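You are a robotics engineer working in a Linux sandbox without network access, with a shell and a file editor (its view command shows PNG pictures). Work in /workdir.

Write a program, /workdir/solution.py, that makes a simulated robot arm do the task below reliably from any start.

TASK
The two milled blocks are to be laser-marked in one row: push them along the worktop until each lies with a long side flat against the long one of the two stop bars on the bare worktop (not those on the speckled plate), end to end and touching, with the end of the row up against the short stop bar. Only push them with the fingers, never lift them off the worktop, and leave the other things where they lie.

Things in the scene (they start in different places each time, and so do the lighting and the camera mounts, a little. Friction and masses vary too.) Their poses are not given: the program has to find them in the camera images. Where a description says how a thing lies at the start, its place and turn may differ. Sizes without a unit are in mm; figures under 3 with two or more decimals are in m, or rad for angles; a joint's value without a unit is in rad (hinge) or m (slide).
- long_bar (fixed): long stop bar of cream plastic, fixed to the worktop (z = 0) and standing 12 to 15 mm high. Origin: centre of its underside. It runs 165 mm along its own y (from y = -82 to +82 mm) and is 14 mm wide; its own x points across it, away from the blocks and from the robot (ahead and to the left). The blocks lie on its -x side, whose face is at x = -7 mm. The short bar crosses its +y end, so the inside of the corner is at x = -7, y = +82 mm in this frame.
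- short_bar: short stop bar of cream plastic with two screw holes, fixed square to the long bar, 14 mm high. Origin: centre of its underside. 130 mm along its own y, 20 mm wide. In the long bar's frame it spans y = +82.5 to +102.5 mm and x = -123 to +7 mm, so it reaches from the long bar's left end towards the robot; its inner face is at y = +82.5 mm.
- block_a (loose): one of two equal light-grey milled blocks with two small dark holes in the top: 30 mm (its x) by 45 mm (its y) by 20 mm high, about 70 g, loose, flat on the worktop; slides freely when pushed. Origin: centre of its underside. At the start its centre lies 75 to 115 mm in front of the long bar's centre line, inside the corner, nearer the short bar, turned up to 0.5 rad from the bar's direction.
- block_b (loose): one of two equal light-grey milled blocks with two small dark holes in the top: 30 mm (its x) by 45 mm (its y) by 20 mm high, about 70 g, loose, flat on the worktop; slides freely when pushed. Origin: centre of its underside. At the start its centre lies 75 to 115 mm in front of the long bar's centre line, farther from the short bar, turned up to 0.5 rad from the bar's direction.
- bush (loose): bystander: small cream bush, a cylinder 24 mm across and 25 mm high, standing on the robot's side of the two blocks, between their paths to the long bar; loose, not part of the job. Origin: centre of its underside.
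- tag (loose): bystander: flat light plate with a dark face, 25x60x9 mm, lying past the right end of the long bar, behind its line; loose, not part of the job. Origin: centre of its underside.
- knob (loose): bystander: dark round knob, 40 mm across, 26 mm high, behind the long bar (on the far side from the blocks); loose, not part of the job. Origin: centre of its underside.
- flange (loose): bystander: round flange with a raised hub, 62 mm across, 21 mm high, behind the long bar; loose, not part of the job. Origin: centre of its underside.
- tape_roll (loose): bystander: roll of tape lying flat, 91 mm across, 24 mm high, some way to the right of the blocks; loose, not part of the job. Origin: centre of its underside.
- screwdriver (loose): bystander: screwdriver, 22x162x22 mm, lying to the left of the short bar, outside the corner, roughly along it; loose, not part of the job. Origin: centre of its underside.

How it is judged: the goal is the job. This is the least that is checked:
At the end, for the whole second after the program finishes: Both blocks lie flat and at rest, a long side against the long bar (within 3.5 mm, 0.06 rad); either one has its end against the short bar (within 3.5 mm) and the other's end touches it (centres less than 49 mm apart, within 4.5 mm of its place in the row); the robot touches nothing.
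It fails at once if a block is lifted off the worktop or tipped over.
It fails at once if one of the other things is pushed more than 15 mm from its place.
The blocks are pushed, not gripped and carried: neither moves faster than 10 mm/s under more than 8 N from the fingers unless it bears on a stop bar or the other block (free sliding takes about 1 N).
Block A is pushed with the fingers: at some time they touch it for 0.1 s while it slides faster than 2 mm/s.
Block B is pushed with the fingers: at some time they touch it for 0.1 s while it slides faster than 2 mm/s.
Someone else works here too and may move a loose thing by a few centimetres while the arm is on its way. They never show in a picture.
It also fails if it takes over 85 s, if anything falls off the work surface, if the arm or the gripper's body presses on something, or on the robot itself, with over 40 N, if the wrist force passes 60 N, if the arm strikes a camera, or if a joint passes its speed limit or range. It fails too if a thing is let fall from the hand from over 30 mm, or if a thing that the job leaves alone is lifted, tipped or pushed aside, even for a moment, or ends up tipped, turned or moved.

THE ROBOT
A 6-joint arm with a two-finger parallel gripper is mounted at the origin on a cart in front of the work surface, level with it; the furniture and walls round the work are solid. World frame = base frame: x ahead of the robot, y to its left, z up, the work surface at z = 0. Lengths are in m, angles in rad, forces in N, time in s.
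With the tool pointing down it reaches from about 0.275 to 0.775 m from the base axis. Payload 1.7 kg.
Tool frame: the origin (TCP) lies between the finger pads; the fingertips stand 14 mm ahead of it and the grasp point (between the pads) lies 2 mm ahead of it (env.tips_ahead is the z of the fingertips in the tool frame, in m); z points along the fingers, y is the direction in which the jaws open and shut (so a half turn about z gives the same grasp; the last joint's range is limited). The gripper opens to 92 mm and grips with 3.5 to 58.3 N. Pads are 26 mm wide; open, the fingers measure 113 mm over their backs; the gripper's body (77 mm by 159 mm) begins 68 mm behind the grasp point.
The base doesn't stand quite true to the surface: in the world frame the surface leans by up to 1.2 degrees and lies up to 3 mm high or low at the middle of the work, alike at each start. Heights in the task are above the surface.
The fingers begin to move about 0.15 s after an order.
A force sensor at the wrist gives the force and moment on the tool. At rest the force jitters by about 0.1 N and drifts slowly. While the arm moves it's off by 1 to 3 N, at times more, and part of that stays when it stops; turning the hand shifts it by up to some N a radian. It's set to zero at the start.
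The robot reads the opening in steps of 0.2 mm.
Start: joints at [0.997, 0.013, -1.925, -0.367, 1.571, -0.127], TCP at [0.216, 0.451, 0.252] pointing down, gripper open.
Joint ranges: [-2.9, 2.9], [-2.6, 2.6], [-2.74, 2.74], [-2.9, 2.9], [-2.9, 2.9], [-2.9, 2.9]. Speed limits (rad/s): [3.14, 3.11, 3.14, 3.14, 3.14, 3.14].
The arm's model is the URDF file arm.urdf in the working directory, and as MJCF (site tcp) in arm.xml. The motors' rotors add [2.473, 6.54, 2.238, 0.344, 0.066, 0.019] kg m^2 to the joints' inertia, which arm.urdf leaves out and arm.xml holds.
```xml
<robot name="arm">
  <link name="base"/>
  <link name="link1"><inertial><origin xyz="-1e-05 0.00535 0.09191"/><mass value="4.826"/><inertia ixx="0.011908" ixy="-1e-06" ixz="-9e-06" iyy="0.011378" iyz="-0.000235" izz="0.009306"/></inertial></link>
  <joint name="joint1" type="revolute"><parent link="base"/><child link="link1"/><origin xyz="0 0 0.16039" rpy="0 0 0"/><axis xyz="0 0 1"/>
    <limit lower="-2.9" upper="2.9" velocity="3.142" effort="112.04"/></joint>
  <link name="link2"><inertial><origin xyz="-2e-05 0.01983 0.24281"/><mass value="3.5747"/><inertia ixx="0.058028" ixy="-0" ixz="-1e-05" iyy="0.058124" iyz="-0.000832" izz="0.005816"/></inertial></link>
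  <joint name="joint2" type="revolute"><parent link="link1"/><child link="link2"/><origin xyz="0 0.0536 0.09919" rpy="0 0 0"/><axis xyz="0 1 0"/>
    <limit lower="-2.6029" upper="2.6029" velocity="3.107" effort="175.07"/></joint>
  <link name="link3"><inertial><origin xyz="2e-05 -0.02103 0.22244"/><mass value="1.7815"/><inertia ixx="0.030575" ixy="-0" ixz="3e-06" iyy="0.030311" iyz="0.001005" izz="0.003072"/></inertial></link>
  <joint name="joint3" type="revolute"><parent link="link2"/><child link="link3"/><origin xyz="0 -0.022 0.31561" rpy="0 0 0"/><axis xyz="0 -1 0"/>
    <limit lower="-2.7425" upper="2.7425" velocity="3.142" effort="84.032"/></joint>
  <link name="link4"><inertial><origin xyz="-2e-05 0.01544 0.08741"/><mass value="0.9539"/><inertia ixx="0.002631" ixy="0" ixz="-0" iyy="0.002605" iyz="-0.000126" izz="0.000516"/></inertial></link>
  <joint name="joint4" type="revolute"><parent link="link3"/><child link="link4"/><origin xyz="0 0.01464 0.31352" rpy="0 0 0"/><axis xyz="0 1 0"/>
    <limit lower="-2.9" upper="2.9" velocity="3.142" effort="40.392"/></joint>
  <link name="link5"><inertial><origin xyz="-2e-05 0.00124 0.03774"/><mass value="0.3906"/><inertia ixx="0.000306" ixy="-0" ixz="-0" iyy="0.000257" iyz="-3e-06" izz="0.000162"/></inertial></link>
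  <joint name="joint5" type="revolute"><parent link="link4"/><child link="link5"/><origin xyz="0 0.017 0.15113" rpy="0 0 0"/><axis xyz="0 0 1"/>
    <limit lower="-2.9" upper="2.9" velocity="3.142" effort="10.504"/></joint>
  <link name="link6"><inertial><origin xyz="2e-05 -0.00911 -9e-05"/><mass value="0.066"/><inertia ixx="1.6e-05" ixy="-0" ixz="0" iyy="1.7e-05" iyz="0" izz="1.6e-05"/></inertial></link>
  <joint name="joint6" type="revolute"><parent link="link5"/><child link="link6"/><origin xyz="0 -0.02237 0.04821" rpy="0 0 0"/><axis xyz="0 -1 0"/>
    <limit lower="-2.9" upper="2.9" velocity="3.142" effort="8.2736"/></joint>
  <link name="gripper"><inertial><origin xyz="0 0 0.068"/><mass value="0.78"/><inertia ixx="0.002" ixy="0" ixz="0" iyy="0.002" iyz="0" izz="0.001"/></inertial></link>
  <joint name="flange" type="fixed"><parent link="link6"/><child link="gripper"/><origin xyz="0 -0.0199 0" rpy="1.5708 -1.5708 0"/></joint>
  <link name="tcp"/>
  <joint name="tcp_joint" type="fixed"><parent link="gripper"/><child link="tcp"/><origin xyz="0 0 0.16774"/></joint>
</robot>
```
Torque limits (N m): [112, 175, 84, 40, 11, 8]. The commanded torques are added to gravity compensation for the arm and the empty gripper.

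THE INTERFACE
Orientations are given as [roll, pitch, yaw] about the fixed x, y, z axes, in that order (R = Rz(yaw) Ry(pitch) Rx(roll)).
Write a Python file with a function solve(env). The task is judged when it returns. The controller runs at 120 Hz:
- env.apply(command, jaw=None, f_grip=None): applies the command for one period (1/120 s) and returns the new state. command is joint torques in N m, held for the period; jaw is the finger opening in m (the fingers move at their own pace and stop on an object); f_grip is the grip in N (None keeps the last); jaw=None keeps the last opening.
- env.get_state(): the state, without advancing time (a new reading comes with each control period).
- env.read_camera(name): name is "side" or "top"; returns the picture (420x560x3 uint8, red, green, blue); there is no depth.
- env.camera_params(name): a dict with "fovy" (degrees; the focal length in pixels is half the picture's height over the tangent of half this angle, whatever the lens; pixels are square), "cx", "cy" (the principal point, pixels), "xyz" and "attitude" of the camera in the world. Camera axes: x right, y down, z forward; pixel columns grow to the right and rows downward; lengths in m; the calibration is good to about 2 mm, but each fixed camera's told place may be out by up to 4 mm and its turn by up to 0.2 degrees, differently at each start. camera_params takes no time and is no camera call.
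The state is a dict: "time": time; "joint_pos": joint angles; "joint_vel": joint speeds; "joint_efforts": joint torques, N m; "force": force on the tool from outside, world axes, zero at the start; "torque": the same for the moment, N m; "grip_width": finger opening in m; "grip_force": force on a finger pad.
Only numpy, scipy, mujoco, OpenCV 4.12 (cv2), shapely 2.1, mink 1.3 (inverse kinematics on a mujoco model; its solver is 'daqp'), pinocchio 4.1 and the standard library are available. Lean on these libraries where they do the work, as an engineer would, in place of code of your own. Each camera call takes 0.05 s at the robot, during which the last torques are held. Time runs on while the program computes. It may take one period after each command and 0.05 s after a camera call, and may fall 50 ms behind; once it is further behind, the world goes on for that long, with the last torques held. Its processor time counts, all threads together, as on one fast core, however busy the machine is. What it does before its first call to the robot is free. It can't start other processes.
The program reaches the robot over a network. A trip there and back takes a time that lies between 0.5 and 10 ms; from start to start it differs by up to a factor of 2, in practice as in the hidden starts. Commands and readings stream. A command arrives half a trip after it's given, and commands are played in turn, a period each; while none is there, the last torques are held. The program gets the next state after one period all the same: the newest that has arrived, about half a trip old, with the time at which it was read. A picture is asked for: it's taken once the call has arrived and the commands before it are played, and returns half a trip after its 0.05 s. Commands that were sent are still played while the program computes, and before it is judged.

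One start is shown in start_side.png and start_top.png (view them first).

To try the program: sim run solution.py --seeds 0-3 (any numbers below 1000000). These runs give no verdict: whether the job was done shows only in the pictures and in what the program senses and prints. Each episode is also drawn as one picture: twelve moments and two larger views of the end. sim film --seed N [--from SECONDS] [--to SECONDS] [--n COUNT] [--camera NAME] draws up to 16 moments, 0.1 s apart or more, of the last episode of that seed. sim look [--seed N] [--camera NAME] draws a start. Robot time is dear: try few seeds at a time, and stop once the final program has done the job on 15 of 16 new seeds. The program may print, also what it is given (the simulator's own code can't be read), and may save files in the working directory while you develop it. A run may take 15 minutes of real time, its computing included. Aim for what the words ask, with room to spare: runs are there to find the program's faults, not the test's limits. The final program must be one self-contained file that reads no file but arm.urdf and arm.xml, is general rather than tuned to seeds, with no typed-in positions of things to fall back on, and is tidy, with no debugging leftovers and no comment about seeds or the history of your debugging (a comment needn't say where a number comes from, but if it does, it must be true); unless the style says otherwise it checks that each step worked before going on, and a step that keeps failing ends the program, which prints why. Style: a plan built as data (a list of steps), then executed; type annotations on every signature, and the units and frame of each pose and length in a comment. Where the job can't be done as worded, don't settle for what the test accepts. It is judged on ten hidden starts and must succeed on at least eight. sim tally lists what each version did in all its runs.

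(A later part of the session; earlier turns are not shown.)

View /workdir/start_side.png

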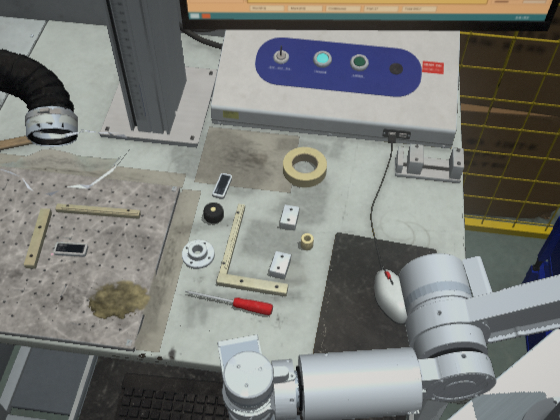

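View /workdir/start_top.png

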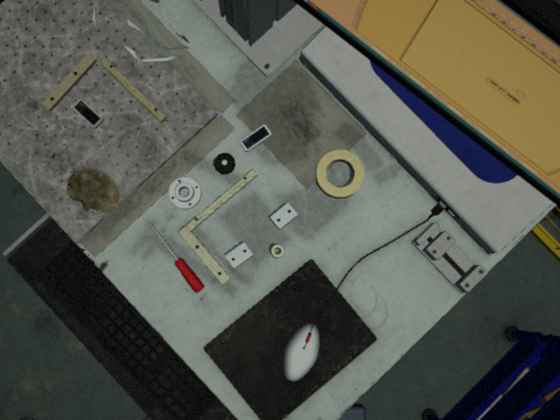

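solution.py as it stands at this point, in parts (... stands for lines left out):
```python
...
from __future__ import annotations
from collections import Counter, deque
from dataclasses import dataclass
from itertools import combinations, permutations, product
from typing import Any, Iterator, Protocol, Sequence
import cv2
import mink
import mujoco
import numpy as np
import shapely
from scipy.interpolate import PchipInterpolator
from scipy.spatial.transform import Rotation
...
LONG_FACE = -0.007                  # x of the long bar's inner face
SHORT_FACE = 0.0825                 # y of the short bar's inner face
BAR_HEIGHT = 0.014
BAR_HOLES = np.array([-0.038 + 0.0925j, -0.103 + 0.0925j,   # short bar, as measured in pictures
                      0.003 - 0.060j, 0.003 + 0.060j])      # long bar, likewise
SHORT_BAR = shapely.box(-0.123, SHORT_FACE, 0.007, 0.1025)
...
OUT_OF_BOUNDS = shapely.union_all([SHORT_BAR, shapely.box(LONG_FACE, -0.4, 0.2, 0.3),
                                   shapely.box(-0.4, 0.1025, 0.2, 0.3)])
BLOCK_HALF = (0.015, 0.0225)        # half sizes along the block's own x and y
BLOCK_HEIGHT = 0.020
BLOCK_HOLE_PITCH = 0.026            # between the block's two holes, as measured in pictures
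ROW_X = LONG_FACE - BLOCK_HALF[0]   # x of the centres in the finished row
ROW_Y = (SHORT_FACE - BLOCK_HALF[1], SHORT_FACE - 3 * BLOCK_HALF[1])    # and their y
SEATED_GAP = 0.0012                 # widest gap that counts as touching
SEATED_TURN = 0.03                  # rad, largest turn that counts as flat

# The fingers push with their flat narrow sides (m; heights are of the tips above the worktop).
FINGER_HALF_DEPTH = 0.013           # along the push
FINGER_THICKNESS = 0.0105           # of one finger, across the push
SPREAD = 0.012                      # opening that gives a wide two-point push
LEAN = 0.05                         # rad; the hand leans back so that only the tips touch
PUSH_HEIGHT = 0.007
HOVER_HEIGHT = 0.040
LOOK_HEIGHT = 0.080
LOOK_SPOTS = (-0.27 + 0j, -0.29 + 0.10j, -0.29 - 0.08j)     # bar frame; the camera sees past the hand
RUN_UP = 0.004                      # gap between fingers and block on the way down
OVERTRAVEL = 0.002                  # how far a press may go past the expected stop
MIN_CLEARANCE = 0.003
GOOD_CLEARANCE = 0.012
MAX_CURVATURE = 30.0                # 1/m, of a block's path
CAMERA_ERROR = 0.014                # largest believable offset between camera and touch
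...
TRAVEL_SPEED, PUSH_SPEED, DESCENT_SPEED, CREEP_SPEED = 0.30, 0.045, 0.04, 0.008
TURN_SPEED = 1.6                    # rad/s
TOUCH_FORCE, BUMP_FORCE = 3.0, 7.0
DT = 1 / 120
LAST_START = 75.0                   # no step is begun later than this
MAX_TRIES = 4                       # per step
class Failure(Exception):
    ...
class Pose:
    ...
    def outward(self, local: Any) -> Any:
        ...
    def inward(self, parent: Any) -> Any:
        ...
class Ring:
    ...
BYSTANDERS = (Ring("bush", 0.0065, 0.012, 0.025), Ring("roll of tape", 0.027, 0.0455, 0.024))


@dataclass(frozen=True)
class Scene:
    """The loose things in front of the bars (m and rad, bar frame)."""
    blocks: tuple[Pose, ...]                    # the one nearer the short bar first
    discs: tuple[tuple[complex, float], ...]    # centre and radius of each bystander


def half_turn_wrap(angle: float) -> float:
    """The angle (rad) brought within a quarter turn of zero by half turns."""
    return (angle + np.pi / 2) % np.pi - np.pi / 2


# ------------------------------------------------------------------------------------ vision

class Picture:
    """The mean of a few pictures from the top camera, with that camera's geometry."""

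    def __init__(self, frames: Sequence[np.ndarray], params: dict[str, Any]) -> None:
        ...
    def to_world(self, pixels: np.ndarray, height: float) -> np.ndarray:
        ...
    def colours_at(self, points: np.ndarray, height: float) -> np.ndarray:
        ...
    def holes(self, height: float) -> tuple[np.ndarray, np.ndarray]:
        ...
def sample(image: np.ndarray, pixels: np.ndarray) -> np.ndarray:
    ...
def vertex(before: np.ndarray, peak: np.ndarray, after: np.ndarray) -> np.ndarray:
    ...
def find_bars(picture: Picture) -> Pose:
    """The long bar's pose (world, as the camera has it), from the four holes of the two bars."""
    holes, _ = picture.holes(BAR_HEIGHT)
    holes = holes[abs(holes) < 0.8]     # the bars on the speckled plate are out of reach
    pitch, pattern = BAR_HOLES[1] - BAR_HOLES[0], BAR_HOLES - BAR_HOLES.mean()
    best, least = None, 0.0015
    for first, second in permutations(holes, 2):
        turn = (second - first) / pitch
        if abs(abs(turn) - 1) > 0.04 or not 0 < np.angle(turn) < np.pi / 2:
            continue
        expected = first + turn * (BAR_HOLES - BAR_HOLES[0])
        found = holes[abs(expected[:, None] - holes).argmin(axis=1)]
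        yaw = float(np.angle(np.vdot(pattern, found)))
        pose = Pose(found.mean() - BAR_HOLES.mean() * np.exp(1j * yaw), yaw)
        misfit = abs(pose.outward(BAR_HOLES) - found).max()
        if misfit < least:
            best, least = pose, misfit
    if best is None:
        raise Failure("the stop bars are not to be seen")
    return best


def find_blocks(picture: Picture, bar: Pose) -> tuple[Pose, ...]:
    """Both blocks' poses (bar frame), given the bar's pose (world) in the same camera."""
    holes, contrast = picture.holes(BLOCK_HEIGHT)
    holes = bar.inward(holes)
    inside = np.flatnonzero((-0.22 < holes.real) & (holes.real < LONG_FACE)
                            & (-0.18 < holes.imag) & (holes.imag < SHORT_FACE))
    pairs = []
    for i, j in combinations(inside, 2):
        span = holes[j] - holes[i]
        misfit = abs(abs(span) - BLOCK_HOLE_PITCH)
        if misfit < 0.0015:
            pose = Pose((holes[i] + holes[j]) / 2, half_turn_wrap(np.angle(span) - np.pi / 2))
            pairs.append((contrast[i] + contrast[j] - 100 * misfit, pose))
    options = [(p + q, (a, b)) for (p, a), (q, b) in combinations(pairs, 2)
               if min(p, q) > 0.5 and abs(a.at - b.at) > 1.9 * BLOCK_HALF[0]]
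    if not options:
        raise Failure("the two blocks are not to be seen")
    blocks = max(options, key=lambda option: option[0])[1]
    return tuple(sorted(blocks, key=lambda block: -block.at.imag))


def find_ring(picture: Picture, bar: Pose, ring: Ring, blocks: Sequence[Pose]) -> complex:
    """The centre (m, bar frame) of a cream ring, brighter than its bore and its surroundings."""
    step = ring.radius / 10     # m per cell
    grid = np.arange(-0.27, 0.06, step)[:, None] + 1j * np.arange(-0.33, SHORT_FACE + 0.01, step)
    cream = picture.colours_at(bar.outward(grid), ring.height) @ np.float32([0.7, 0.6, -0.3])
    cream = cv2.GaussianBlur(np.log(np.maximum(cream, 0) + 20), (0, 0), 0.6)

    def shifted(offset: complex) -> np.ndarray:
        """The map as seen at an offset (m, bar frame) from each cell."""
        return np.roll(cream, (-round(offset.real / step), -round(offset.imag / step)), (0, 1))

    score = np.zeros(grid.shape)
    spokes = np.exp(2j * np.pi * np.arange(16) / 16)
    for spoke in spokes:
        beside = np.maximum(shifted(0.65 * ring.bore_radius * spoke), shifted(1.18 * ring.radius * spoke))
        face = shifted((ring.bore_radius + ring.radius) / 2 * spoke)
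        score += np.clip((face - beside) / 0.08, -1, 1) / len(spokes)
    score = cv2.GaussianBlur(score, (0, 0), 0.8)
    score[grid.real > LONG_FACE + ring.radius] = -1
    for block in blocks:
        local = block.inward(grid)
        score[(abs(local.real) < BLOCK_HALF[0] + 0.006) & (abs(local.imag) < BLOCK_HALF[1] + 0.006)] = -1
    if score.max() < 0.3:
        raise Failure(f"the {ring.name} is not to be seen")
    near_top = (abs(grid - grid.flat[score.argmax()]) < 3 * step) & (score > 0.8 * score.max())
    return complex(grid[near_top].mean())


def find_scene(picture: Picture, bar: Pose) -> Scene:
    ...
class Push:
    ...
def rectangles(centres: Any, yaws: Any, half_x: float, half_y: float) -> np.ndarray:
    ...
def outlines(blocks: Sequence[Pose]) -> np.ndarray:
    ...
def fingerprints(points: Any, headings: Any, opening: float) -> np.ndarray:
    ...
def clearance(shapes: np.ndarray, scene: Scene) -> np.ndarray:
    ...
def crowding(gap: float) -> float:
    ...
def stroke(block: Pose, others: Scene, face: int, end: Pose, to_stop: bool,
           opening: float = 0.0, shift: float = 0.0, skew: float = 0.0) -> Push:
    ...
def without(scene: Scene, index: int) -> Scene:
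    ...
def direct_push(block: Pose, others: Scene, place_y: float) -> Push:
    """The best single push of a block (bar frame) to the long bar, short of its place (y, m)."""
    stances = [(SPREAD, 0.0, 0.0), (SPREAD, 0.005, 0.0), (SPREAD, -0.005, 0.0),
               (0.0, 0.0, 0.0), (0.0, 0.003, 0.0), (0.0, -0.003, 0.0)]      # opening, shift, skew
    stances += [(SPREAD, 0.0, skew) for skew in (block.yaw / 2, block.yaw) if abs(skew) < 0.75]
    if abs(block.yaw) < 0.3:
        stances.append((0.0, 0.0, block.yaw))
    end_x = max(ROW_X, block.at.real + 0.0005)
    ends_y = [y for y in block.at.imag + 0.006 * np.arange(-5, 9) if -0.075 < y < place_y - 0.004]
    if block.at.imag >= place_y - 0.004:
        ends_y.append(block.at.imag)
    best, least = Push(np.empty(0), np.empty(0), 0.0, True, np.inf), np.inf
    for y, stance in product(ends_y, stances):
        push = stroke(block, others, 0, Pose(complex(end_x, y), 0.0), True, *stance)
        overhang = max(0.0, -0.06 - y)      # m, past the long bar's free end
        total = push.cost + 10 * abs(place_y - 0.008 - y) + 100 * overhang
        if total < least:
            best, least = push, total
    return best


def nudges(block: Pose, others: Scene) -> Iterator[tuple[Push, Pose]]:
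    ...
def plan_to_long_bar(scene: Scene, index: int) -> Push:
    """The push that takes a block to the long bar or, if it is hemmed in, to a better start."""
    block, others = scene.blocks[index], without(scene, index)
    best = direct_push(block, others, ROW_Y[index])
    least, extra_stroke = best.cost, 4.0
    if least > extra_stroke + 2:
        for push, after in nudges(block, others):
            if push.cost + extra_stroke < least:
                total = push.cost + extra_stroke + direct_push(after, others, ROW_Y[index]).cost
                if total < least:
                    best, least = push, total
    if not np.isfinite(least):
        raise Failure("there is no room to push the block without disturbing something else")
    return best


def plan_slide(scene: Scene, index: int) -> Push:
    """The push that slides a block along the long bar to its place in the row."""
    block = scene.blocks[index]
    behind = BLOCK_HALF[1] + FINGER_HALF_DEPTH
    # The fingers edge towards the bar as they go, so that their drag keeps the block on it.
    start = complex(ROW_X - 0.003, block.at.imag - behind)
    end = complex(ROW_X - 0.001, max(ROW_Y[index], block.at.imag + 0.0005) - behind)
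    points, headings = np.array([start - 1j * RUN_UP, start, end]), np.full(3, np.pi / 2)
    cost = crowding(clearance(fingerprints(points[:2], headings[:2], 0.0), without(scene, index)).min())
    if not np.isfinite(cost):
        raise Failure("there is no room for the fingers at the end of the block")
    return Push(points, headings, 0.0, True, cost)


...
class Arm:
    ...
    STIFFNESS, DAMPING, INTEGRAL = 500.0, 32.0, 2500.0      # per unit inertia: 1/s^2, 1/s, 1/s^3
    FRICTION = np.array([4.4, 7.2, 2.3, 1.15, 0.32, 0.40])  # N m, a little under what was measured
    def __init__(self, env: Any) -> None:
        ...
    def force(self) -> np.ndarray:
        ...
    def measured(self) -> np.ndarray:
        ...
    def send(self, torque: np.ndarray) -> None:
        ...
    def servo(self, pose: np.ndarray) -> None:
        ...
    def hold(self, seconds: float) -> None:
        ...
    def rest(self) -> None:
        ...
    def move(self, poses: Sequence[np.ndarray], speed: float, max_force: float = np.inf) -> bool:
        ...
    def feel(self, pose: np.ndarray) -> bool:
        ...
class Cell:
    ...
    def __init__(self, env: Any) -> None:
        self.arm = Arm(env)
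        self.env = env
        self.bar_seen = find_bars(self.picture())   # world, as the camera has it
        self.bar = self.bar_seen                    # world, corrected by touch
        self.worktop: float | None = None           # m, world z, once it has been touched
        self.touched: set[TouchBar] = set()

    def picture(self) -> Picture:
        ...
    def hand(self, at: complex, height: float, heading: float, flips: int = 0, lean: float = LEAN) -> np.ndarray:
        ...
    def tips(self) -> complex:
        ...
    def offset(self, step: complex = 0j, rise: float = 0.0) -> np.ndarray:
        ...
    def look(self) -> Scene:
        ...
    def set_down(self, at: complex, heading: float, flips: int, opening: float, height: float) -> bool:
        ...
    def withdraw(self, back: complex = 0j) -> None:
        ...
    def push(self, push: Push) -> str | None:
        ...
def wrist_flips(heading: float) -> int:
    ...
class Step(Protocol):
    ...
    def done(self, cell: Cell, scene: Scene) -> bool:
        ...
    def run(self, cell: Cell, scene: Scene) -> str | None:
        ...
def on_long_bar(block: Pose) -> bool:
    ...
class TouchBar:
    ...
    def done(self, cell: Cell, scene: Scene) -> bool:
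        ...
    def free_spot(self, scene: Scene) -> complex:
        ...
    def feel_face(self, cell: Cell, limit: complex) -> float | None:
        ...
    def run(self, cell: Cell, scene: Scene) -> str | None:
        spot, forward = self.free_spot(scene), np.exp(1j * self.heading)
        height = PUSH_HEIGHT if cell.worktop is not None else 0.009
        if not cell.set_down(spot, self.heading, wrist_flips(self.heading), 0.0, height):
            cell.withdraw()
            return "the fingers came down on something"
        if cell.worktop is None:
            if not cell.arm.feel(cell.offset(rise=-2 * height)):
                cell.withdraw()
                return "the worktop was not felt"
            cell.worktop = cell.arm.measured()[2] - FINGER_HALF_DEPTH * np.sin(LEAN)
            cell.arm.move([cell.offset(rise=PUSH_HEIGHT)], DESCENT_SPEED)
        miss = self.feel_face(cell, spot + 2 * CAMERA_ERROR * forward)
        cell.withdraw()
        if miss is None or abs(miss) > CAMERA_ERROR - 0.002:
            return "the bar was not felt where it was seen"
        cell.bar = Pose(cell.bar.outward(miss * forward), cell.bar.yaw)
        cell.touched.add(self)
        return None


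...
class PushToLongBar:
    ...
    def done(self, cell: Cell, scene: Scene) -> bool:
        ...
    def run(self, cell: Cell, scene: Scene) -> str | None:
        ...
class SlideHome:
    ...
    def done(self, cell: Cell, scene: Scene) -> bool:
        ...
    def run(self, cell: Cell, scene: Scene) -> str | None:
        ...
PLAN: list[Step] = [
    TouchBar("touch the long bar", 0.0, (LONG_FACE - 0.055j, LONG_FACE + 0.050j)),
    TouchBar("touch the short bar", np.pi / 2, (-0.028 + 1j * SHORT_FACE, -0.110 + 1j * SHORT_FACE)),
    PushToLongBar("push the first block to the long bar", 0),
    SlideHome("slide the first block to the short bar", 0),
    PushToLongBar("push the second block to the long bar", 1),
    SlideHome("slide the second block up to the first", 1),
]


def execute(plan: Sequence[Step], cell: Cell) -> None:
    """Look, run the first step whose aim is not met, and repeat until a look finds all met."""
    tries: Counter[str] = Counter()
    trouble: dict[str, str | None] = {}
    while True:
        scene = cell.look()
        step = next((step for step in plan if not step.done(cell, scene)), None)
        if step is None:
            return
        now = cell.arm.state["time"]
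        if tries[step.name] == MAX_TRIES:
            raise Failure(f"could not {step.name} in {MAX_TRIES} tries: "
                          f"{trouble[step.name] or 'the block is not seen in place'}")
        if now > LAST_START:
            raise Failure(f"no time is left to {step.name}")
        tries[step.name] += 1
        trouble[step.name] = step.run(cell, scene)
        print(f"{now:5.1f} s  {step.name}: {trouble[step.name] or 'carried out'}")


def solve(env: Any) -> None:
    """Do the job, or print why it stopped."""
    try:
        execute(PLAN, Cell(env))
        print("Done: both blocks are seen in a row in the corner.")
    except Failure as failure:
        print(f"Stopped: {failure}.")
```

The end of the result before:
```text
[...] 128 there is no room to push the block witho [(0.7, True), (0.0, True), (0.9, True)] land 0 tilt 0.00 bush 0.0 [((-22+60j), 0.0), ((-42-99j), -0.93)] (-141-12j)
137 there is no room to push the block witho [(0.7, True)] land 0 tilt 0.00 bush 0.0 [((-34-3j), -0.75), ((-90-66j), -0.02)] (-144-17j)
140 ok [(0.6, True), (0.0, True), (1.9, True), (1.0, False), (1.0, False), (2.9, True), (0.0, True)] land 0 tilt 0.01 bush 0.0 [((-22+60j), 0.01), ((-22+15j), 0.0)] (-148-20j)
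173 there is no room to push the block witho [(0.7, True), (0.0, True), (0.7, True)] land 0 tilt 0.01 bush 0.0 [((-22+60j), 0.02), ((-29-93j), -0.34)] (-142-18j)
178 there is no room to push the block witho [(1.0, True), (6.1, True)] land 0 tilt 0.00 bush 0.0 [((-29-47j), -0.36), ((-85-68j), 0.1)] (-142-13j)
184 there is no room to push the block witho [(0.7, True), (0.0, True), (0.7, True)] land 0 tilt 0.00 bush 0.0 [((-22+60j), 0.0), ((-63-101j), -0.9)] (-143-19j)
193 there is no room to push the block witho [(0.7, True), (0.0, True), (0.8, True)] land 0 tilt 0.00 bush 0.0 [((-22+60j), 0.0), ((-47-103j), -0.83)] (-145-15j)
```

```bash
cd /workdir; cat > dev/mg.py <<'E'
import sys,pickle,glob,numpy as np,cv2
src=open('solution.py').read().replace("    if score.max() < 0.3:","    LOG.append((score.max(),score[abs(grid-grid.flat[score.argmax()])>1.2*ring.radius].max()))\n    if score.max() < 0.3:").replace("    if not options:","    LOG.append((sorted([p for p,_ in pairs])[::-1]+[0])[1:3])\n    if not options:")
import types;S=types.ModuleType('S');sys.modules['S']=S;S.LOG=[];exec(src,S.__dict__)
T=[]
sets=[(pickle.load(open(f,'rb'))[1:]) for f in sorted(glob.glob('data/r_*'))]
g=[([np.mean(d['top'],0)],d['top_p']) for d in (pickle.load(open(f,'rb')) for f in sorted(glob.glob('data/g_*')))]
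for P,p in sets+g:
    S.LOG.clear();ps=[S.Picture([x],p) for x in P];bar=S.find_bars(ps[0])
    for q in ps:S.find_scene(q,bar)
    A=np.array(S.LOG).reshape(-1,3,2);print('true min',A[:,:,0].min(0).round(2),'false max',A[:,:,1].max(0).round(2))
    if len(P)>1:T.append(np.vstack([ps[-1].rgb[110:350,110:420]*1.4,abs(ps[0].rgb-ps[-1].rgb)[110:350,110:420]*4]))
cv2.imwrite('dev/a.png',np.hstack(T).clip(0,255).astype('u1')[...,::-1])
for f in sorted(glob.glob('data/r_*')):
    L=pickle.load(open(f,'rb'))[0];v=np.linalg.norm(np.diff(L[:,1:4],axis=0),axis=1)*120;F=np.array([np.convolve(L[:,18+i],np.ones(4)/4,'same') for i in range(3)]).T
    out=[]
    for sp in(.008,.04,.045):
        k=np.flatnonzero(abs(v-sp)<2e-4);seg=[s for s in np.split(k,np.flatnonzero(np.diff(k)>1)+1) if len(s)>50]
        out.append(max(np.linalg.norm(F[s[:-35]]-F[s[0]-18],axis=1).max() for s in seg).round(1))
    print('free-motion force wander at creep/descent/push',out)
E
python dev/mg.py
```

View /workdir/dev/a.png

```text
true min [1.3  0.88 0.93] false max [0.86 0.5  0.22]
true min [1.24 0.96 0.93] false max [0.   0.34 0.29]
true min [1.27 0.95 0.95] false max [0.   0.5  0.28]
true min [1.22 0.96 0.94] false max [0.   0.33 0.28]
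true min [1.27 0.95 0.94] false max [0.32 0.4  0.32]
true min [1.21 0.8  0.92] false max [0.8  0.43 0.35]
true min [1.3  0.93 0.93] false max [0.   0.32 0.41]
true min [1.28 0.87 0.93] false max [0.23 0.33 0.21]
true min [1.32 0.88 0.93] false max [0.83 0.35 0.21]
true min [1.31 0.95 0.93] false max [0.64 0.39 0.23]
true min [1.13 0.8  0.93] false max [0.   0.36 0.19]
true min [1.25 0.96 0.93] false max [0.   0.36 0.27]
true min [1.14 0.96 0.93] false max [0.   0.31 0.27]
true min [1.29 0.95 0.95] false max [0.  0.5 0.2]
true min [1.25 0.96 0.94] false max [0.   0.26 0.14]
true min [1.35 0.95 0.94] false max [0.3  0.31 0.3 ]
true min [1.29 0.8  0.92] false max [0.  0.3 0.3]
true min [1.34 0.94 0.94] false max [0.   0.27 0.27]
Traceback (most recent call last):
  File "/workdir/dev/mg.py", line 18, in <module>
    out.append(max(np.linalg.norm(F[s[:-35]]-F[s[0]-18],axis=1).max() for s in seg).round(1))
               ~~~^^^^^^^^^^^^^^^^^^^^^^^^^^^^^^^^^^^^^^^^^^^^^^^^^^^^^^^^^^^^^^^^^
ValueError: max() iterable argument is empty
```

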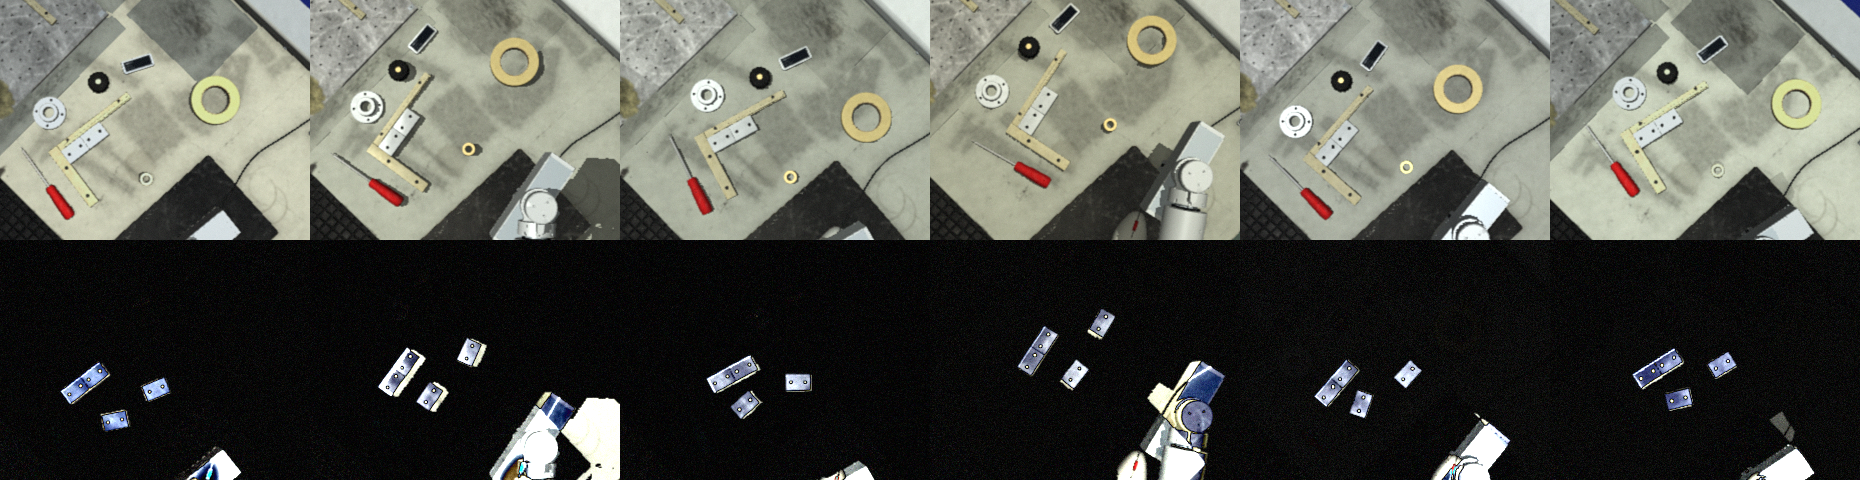

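```bash
cd /workdir; python - <<'E'
s=open('solution.py').read()
def rep(a,b):
    global s
    assert s.count(a)==1,a
    s=s.replace(a,b)
rep("score.max() < 0.3:","score.max() < 0.5:")
rep("SEATED_GAP = 0.0012","SEATED_GAP = 0.0015");rep("SEATED_TURN = 0.03","SEATED_TURN = 0.04")
rep('''radius of each bystander
''','''radius of each bystander

    def __str__(self) -> str:
        blocks = [f"({1e3 * b.at.real:.1f}, {1e3 * b.at.imag:.1f}) mm {b.yaw:+.2f} rad" for b in self.blocks]
        discs = [f"({1e3 * at.real:.0f}, {1e3 * at.imag:.0f}) mm" for at, _ in self.discs]
        return f"blocks {', '.join(blocks)}; bystanders {', '.join(discs)}"
''')
rep('''cell: Cell) -> None:
    """Look, run the first step whose aim is not met, and repeat until a look finds all met."""''','''cell: Cell) -> Scene:
    """Look, run the first step whose aim is not met, and repeat; returns the scene that meets all."""''')
rep('''        if step is None:
            return
''','''        if step is None:
            return scene
''')
rep('''        print(f"{now:5.1f} s  {step.name}: {trouble[step.name] or 'carried out'}")''','''        print(f"{now:5.1f} s  saw {scene} -> {step.name}: {trouble[step.name] or 'carried out'}")''')
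rep('''        execute(PLAN, Cell(env))
        print("Done: both blocks are seen in a row in the corner.")''','''        print(f"Done, the row is in the corner: {execute(PLAN, Cell(env))}.")''')
rep('''        overhang = max(0.0, -0.06 - y)      # m, past the long bar's free end''','''        overhang = max(0.0, -0.06 - y)      # m, of the block's end past the long bar's free end''')
rep('''    ends_y = [y''','''    # Places to land on the bar (y, m): the block's centre stays on it, and there is room left to slide.
    ends_y = [y''')
rep("least, extra_stroke = best.cost, 4.0","least, extra_stroke = best.cost, 4.0    # costs")
rep("    best, least = None, 0.0015\n","    best, least = None, 0.0015          # m, worst misfit of a hole\n")
rep("else 0.009\n","else 0.009     # m, bar frame\n")
rep("    behind = BLOCK_HALF[1] + FINGER_HALF_DEPTH\n","    behind = BLOCK_HALF[1] + FINGER_HALF_DEPTH      # m, from the block's centre to the fingers'\n")
rep('''        self.bar = self.bar_seen ''','''        self.bar = self.bar_seen ''')
open('solution.py','w').write(s)
E
python -m pyflakes solution.py 2>&1|head -3; awk 'length>115' solution.py; sim run solution.py --seeds 100-103
```

```text
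        path = [self.hand(at, PUSH_HEIGHT, heading, flips) for at, heading in zip(points[keep], push.headings[keep])]
seed 100: ran (48.81 s)
  peaks (forces smoothed over 0.04 s; joint_speed as a share of its limit): {'wrist_N': 6.69, 'joint_speed': 0.63}
  printed:
      2.4 s  saw blocks (-75.8, 39.0) mm +0.41 rad, (-86.8, -68.5) mm -0.21 rad; bystanders (-143, -15) mm, (-118, -205) mm -> touch the long bar: carried out
     11.7 s  saw blocks (-75.8, 39.0) mm +0.41 rad, (-86.8, -68.5) mm -0.21 rad; bystanders (-143, -15) mm, (-118, -205) mm -> touch the short bar: carried out
     20.1 s  saw blocks (-75.8, 39.0) mm +0.41 rad, (-86.8, -68.5) mm -0.21 rad; bystanders (-143, -15) mm, (-118, -205) mm -> push the first block to the long bar: carried out
     26.7 s  saw blocks (-21.9, 51.6) mm +0.00 rad, (-86.8, -68.5) mm -0.21 rad; bystanders (-143, -15) mm, (-118, -205) mm -> slide the first block to the short bar: carried out
     32.8 s  saw blocks (-21.9, 60.1) mm -0.00 rad, (-86.8, -68.5) mm -0.21 rad; bystanders (-143, -15) mm, (-118, -205) mm -> push the second block to the long bar: carried out
     39.7 s  saw blocks (-21.9, 60.1) mm +0.00 rad, (-21.6, -57.7) mm +0.00 rad; bystanders (-143, -15) mm, (-118, -205) mm -> slide the second block up to the first: carried out
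    Done, the row is in the corner: blocks (-21.8, 60.1) mm +0.00 rad, (-21.7, 14.8) mm +0.00 rad; bystanders (-143, -15) mm, (-118, -205) mm.
seed 101: ran (48.5 s, 0.11 s of it while the program computed)
  peaks (forces smoothed over 0.04 s; joint_speed as a share of its limit): {'wrist_N': 6.21, 'joint_speed': 0.66}
  printed:
      2.7 s  saw blocks (-103.0, 43.8) mm -0.14 rad, (-75.7, -67.8) mm +0.19 rad; bystanders (-145, -18) mm, (-105, -190) mm -> touch the long bar: carried out
     11.3 s  saw blocks (-103.0, 43.8) mm -0.14 rad, (-75.7, -67.8) mm +0.18 rad; bystanders (-146, -18) mm, (-105, -190) mm -> touch the short bar: carried out
     19.2 s  saw blocks (-103.0, 43.8) mm -0.14 rad, (-75.7, -67.8) mm +0.19 rad; bystanders (-145, -18) mm, (-105, -190) mm -> push the first block to the long bar: carried out
     26.3 s  saw blocks (-21.9, 38.8) mm +0.01 rad, (-75.7, -67.8) mm +0.18 rad; bystanders (-146, -18) mm, (-105, -190) mm -> slide the first block to the short bar: carried out
     32.8 s  saw blocks (-22.1, 60.0) mm +0.00 rad, (-75.7, -67.8) mm +0.19 rad; bystanders (-146, -18) mm, (-105, -190) mm -> push the second block to the long bar: carried out
     39.4 s  saw blocks (-22.1, 60.0) mm +0.00 rad, (-21.7, -61.0) mm +0.00 rad; bystanders (-146, -18) mm, (-105, -190) mm -> slide the second block up to the first: carried out
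    Done, the row is in the corner: blocks (-22.1, 59.9) mm +0.00 rad, (-21.8, 15.0) mm +0.01 rad; bystanders (-145, -18) mm, (-105, -190) mm.
seed 102: ran (47.53 s, 0.05 s of it while the program computed)
  peaks (forces smoothed over 0.04 s; joint_speed as a share of its limit): {'wrist_N': 6.29, 'joint_speed': 0.65}
  printed:
      2.5 s  saw blocks (-87.5, 37.0) mm +0.07 rad, (-75.0, -67.9) mm -0.15 rad; bystanders (-142, -15) mm, (-116, -196) mm -> touch the long bar: carried out
     10.6 s  saw blocks (-87.5, 37.0) mm +0.07 rad, (-75.0, -67.9) mm -0.15 rad; bystanders (-142, -15) mm, (-116, -196) mm -> touch the short bar: carried out
     18.6 s  saw blocks (-87.5, 37.0) mm +0.07 rad, (-75.0, -67.9) mm -0.15 rad; bystanders (-142, -15) mm, (-116, -196) mm -> push the first block to the long bar: carried out
     25.4 s  saw blocks (-22.0, 43.7) mm +0.01 rad, (-75.0, -67.9) mm -0.15 rad; bystanders (-142, -15) mm, (-116, -196) mm -> slide the first block to the short bar: carried out
     31.8 s  saw blocks (-22.0, 60.1) mm -0.01 rad, (-75.0, -67.9) mm -0.15 rad; bystanders (-142, -15) mm, (-116, -196) mm -> push the second block to the long bar: carried out
     38.4 s  saw blocks (-22.0, 60.1) mm -0.01 rad, (-21.8, -58.7) mm -0.00 rad; bystanders (-142, -15) mm, (-116, -196) mm -> slide the second block up to the first: carried out
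    Done, the row is in the corner: blocks (-22.0, 60.1) mm -0.01 rad, (-21.9, 14.9) mm +0.00 rad; bystanders (-142, -15) mm, (-116, -196) mm.
seed 103: ran (47.43 s, 0.07 s of it while the program computed)
  peaks (forces smoothed over 0.04 s; joint_speed as a share of its limit): {'wrist_N': 6.7, 'joint_speed': 0.63}
  printed:
      2.6 s  saw blocks (-109.5, 32.2) mm +0.19 rad, (-90.7, -66.9) mm -0.47 rad; bystanders (-142, -15) mm, (-110, -205) mm -> touch the long bar: carried out
     10.7 s  saw blocks (-109.5, 32.2) mm +0.19 rad, (-90.7, -67.0) mm -0.47 rad; bystanders (-142, -15) mm, (-110, -205) mm -> touch the short bar: carried out
     17.8 s  saw blocks (-109.5, 32.3) mm +0.19 rad, (-90.7, -66.9) mm -0.46 rad; bystanders (-142, -15) mm, (-108, -205) mm -> push the first block to the long bar: carried out
     25.1 s  saw blocks (-21.7, 44.8) mm +0.00 rad, (-90.7, -66.9) mm -0.47 rad; bystanders (-142, -15) mm, (-110, -205) mm -> slide the first block to the short bar: carried out
     31.4 s  saw blocks (-21.7, 59.9) mm +0.00 rad, (-90.7, -66.9) mm -0.47 rad; bystanders (-142, -15) mm, (-110, -205) mm -> push the second block to the long bar: carried out
     38.4 s  saw blocks (-21.7, 59.9) mm +0.00 rad, (-21.7, -52.0) mm -0.02 rad; bystanders (-142, -15) mm, (-108, -205) mm -> slide the second block up to the first: carried out
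    Done, the row is in the corner: blocks (-21.7, 59.9) mm +0.00 rad, (-21.5, 14.7) mm -0.00 rad; bystanders (-142, -15) mm, (-110, -205) mm.
seed 100 drawn, picture: /workdir/pics/film_26_100.png
seed 101 drawn, picture: /workdir/pics/film_26_101.png
seed 102 drawn, picture: /workdir/pics/film_26_102.png
seed 103 drawn, picture: /workdir/pics/film_26_103.png
4 run
```

```bash
cd /workdir; for r in 104-107 108-111 112-115; do sim run solution.py --seeds $r; done > dev/out.txt; python - <<'E'
import re
t=open('/workdir/dev/out.txt').read()
for blk in re.split(r'(?m)^(?=seed \d+:)',t)[1:]:
    L=blk.splitlines();st=[l for l in L if ' saw ' in l]
    print(L[0],L[1].split(':')[-2:],len(st),'steps')
    P=[[float(x) for x in re.findall(r'[-+]?\d+\.?\d*',l.split('saw')[1])] for l in st]
    odd=len(st)!=6 or any('carried' not in l for l in st) or max(abs(a-b) for a,b in zip(P[0],P[2]))>3 or max(abs(a-b) for a,b in zip(P[0][3:],P[4][3:]))>3
    for l in (st if odd else [])+[l for l in L if 'Done' in l or 'Stopped' in l]: print(l)
E
python - <<'E'
import cv2,glob,numpy as np
fs=[sorted(glob.glob(f'/workdir/pics/film_*_{s}.png'))[-1] for s in range(100,116)]
T=[cv2.resize(cv2.imread(f)[800:1060,130:440],None,fx=1.6,fy=1.6,interpolation=cv2.INTER_CUBIC) for f in fs]
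cv2.imwrite('/workdir/dev/a.png',np.vstack([np.hstack(T[i:i+4]) for i in range(0,16,4)]))
E
sim tally
```

View /workdir/dev/a.png

```text
seed 104: ran (48.66 s, 0.06 s of it while the program computed) [" 5.76, 'joint_speed'", ' 0.63}'] 6 steps
    Done, the row is in the corner: blocks (-21.7, 60.0) mm +0.00 rad, (-21.5, 15.1) mm -0.00 rad; bystanders (-142, -14) mm, (-112, -191) mm.
seed 105: ran (47.53 s, 0.06 s of it while the program computed) [" 6.01, 'joint_speed'", ' 0.65}'] 6 steps
    Done, the row is in the corner: blocks (-22.0, 60.2) mm -0.02 rad, (-21.7, 14.9) mm +0.00 rad; bystanders (-148, -17) mm, (-120, -194) mm.
seed 106: ran (49.06 s, 0.05 s of it while the program computed) [" 5.32, 'joint_speed'", ' 0.66}'] 6 steps
    Done, the row is in the corner: blocks (-21.7, 60.0) mm +0.00 rad, (-21.7, 15.0) mm -0.01 rad; bystanders (-143, -17) mm, (-118, -187) mm.
seed 107: ran (49.27 s, 0.05 s of it while the program computed) [" 5.86, 'joint_speed'", ' 0.67}'] 6 steps
    Done, the row is in the corner: blocks (-21.8, 59.8) mm +0.00 rad, (-21.7, 14.8) mm +0.01 rad; bystanders (-149, -18) mm, (-122, -196) mm.
seed 108: ran (49.1 s, 0.05 s of it while the program computed) [" 6.58, 'joint_speed'", ' 0.64}'] 6 steps
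    Done, the row is in the corner: blocks (-21.8, 60.0) mm -0.01 rad, (-21.7, 14.9) mm +0.01 rad; bystanders (-145, -17) mm, (-115, -200) mm.
seed 109: ran (49.85 s, 0.11 s of it while the program computed) [" 6.45, 'joint_speed'", ' 0.65}'] 6 steps
    Done, the row is in the corner: blocks (-21.9, 60.2) mm -0.01 rad, (-21.8, 15.3) mm +0.00 rad; bystanders (-143, -17) mm, (-113, -191) mm.
seed 110: ran (49.32 s, 0.1 s of it while the program computed) [" 6.39, 'joint_speed'", ' 0.65}'] 6 steps
    Done, the row is in the corner: blocks (-21.8, 59.9) mm -0.00 rad, (-21.7, 14.7) mm +0.00 rad; bystanders (-149, -14) mm, (-111, -187) mm.
seed 111: ran (49.34 s, 0.1 s of it while the program computed) [" 5.4, 'joint_speed'", ' 0.65}'] 6 steps
    Done, the row is in the corner: blocks (-21.4, 60.0) mm -0.01 rad, (-21.4, 15.0) mm -0.00 rad; bystanders (-146, -14) mm, (-127, -191) mm.
seed 112: ran (48.44 s, 0.11 s of it while the program computed) [" 5.8, 'joint_speed'", ' 0.62}'] 6 steps
    Done, the row is in the corner: blocks (-21.8, 60.0) mm +0.01 rad, (-21.8, 14.9) mm +0.01 rad; bystanders (-140, -13) mm, (-118, -196) mm.
seed 113: ran (48.45 s, 0.11 s of it while the program computed) [" 5.7, 'joint_speed'", ' 0.65}'] 6 steps
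    Done, the row is in the corner: blocks (-21.6, 59.8) mm -0.01 rad, (-21.6, 14.8) mm -0.00 rad; bystanders (-145, -15) mm, (-124, -196) mm.
seed 114: ran (48.89 s, 0.05 s of it while the program computed) [" 7.15, 'joint_speed'", ' 0.67}'] 6 steps
    Done, the row is in the corner: blocks (-21.9, 59.8) mm +0.01 rad, (-21.8, 14.6) mm +0.01 rad; bystanders (-144, -18) mm, (-127, -191) mm.
seed 115: ran (49.73 s, 0.06 s of it while the program computed) [" 6.62, 'joint_speed'", ' 0.66}'] 6 steps
    Done, the row is in the corner: blocks (-21.7, 60.0) mm -0.01 rad, (-21.8, 14.9) mm -0.02 rad; bystanders (-144, -18) mm, (-128, -188) mm.
version 1, dev/grab.py: 12 runs, on seeds 0-11; peak wrist force 0 N, highest fall 0 mm, largest shift of a thing to be left alone 0 mm
version 2, dev/t1.py: 1 runs, on seeds 0; peak wrist force 1 N, highest fall 0 mm, largest shift of a thing to be left alone 0 mm
version 3, dev/logged.py: 2 runs, on seeds 0-1; peak wrist force 16 N, highest fall 0 mm, largest shift of a thing to be left alone 0 mm
version 4, dev/logged.py: 1 runs, on seeds 0; peak wrist force 16 N, highest fall 0 mm, largest shift of a thing to be left alone 0 mm
version 5, dev/logged.py: 2 runs, on seeds 0-1; peak wrist force 7 N, highest fall 0 mm, largest shift of a thing to be left alone 0 mm
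version 6, dev/logged.py: 4 runs, on seeds 2-5; peak wrist force 6 N, highest fall 0 mm, largest shift of a thing to be left alone 0 mm
version 7, solution.py as it stands: 16 runs, on seeds 100-115; peak wrist force 7 N, highest fall 0 mm, largest shift of a thing to be left alone 0 mm
```

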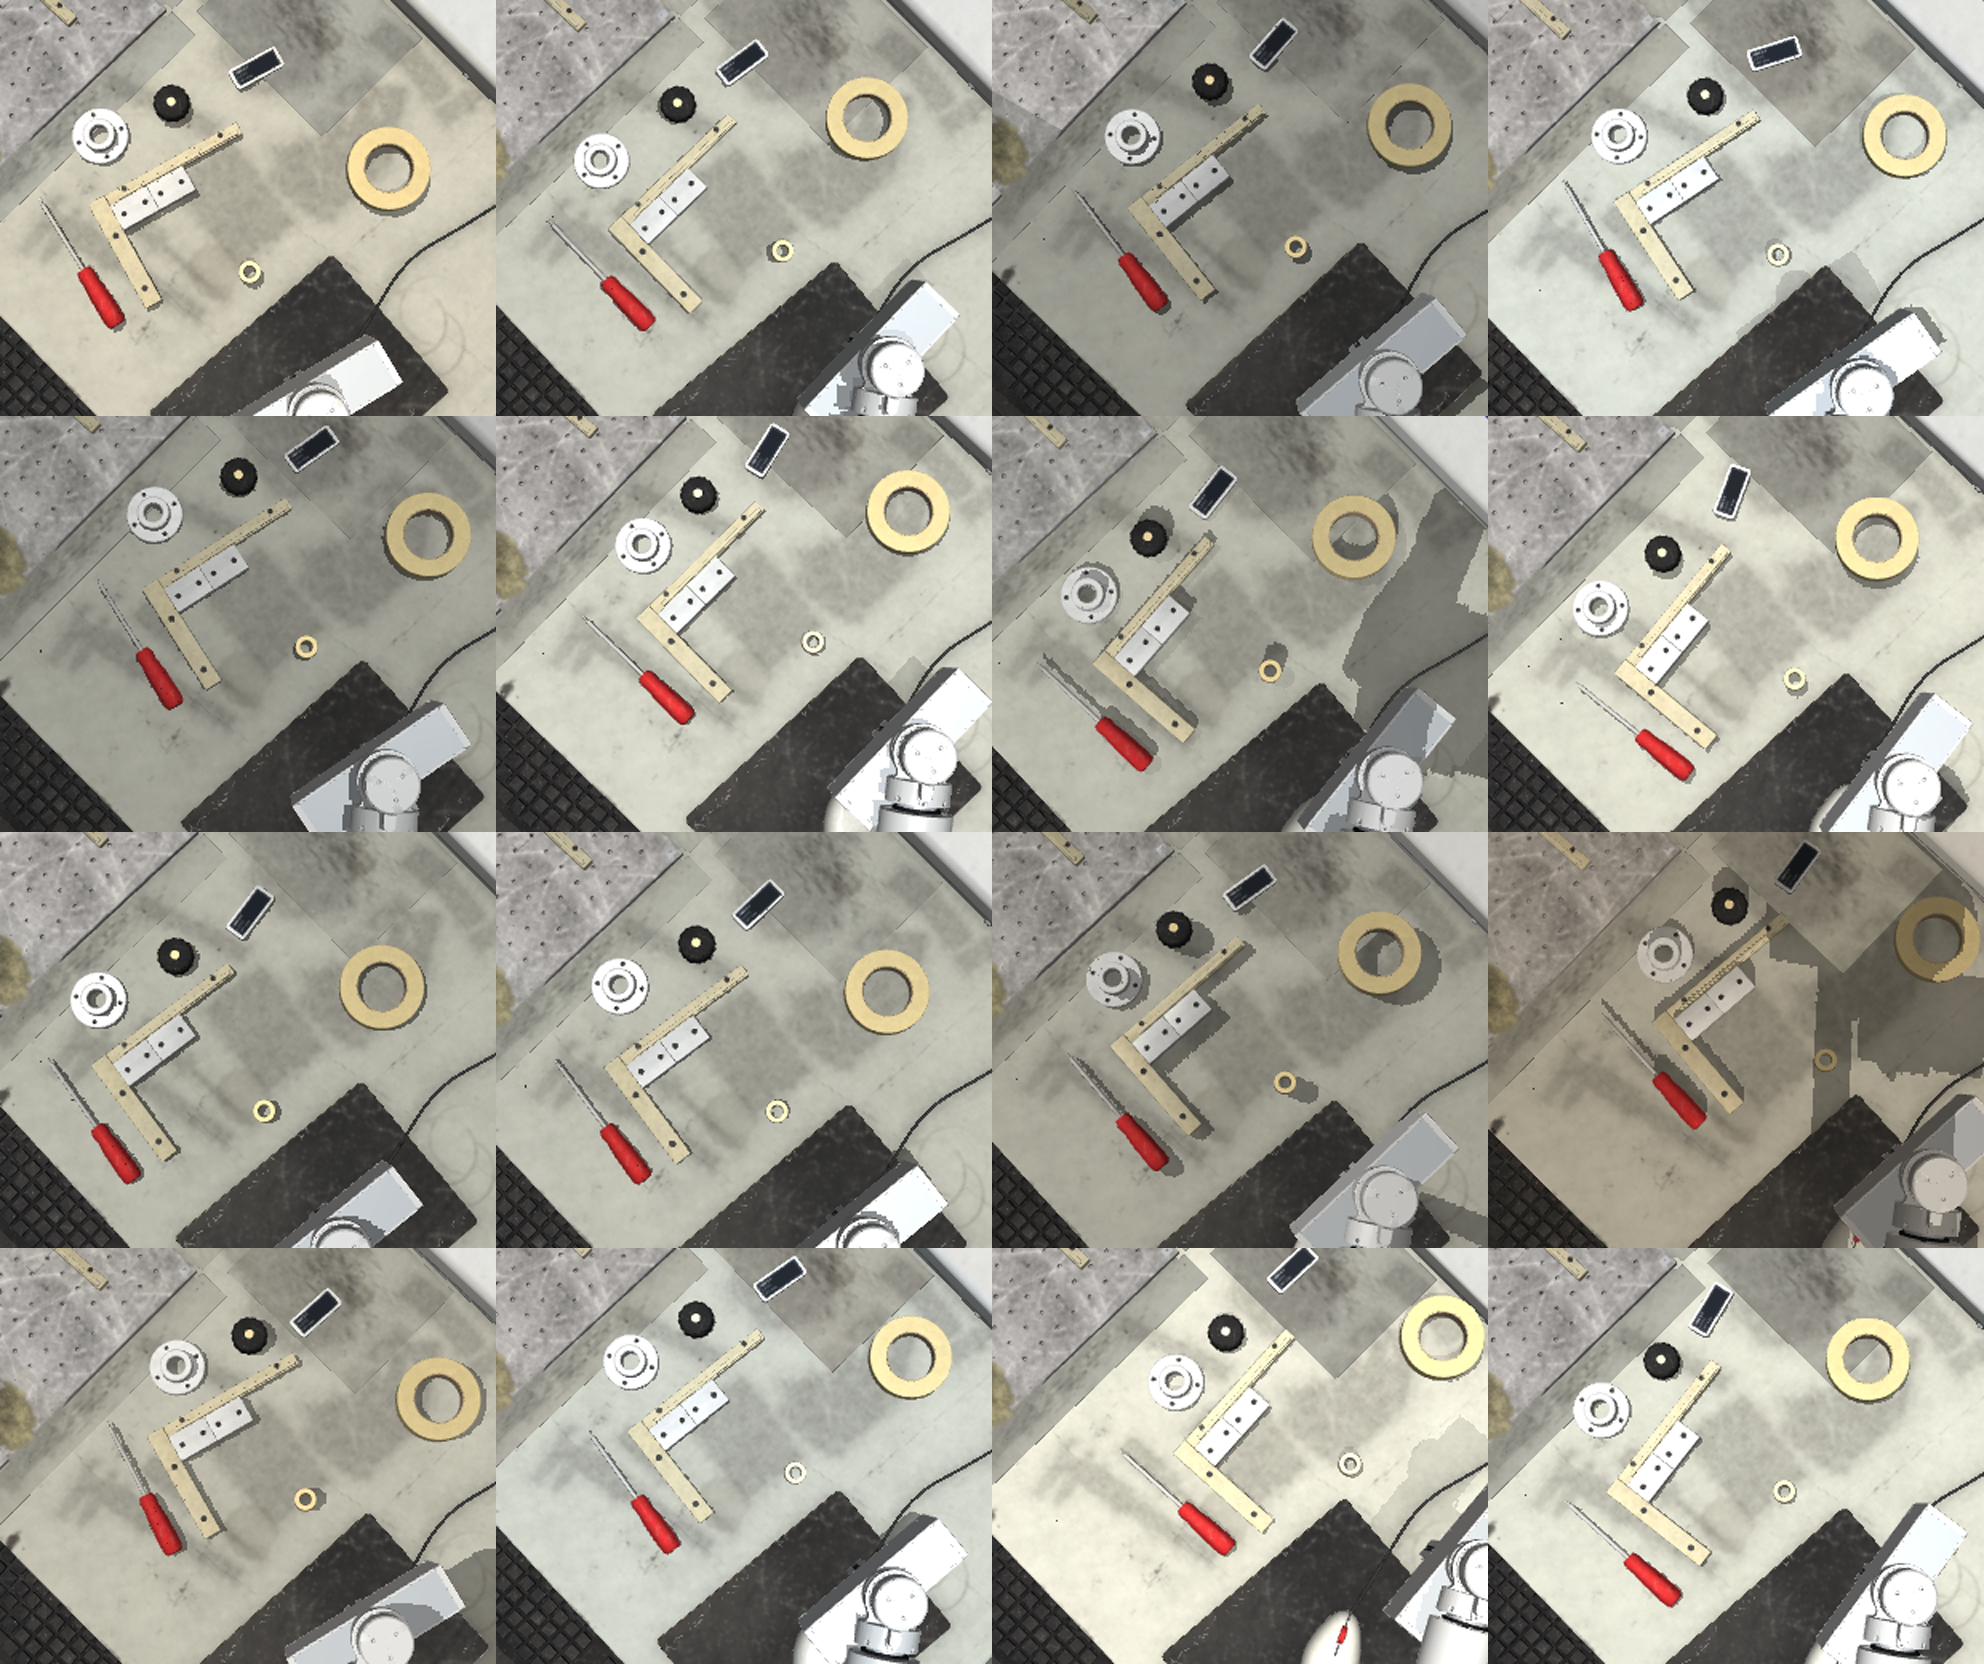

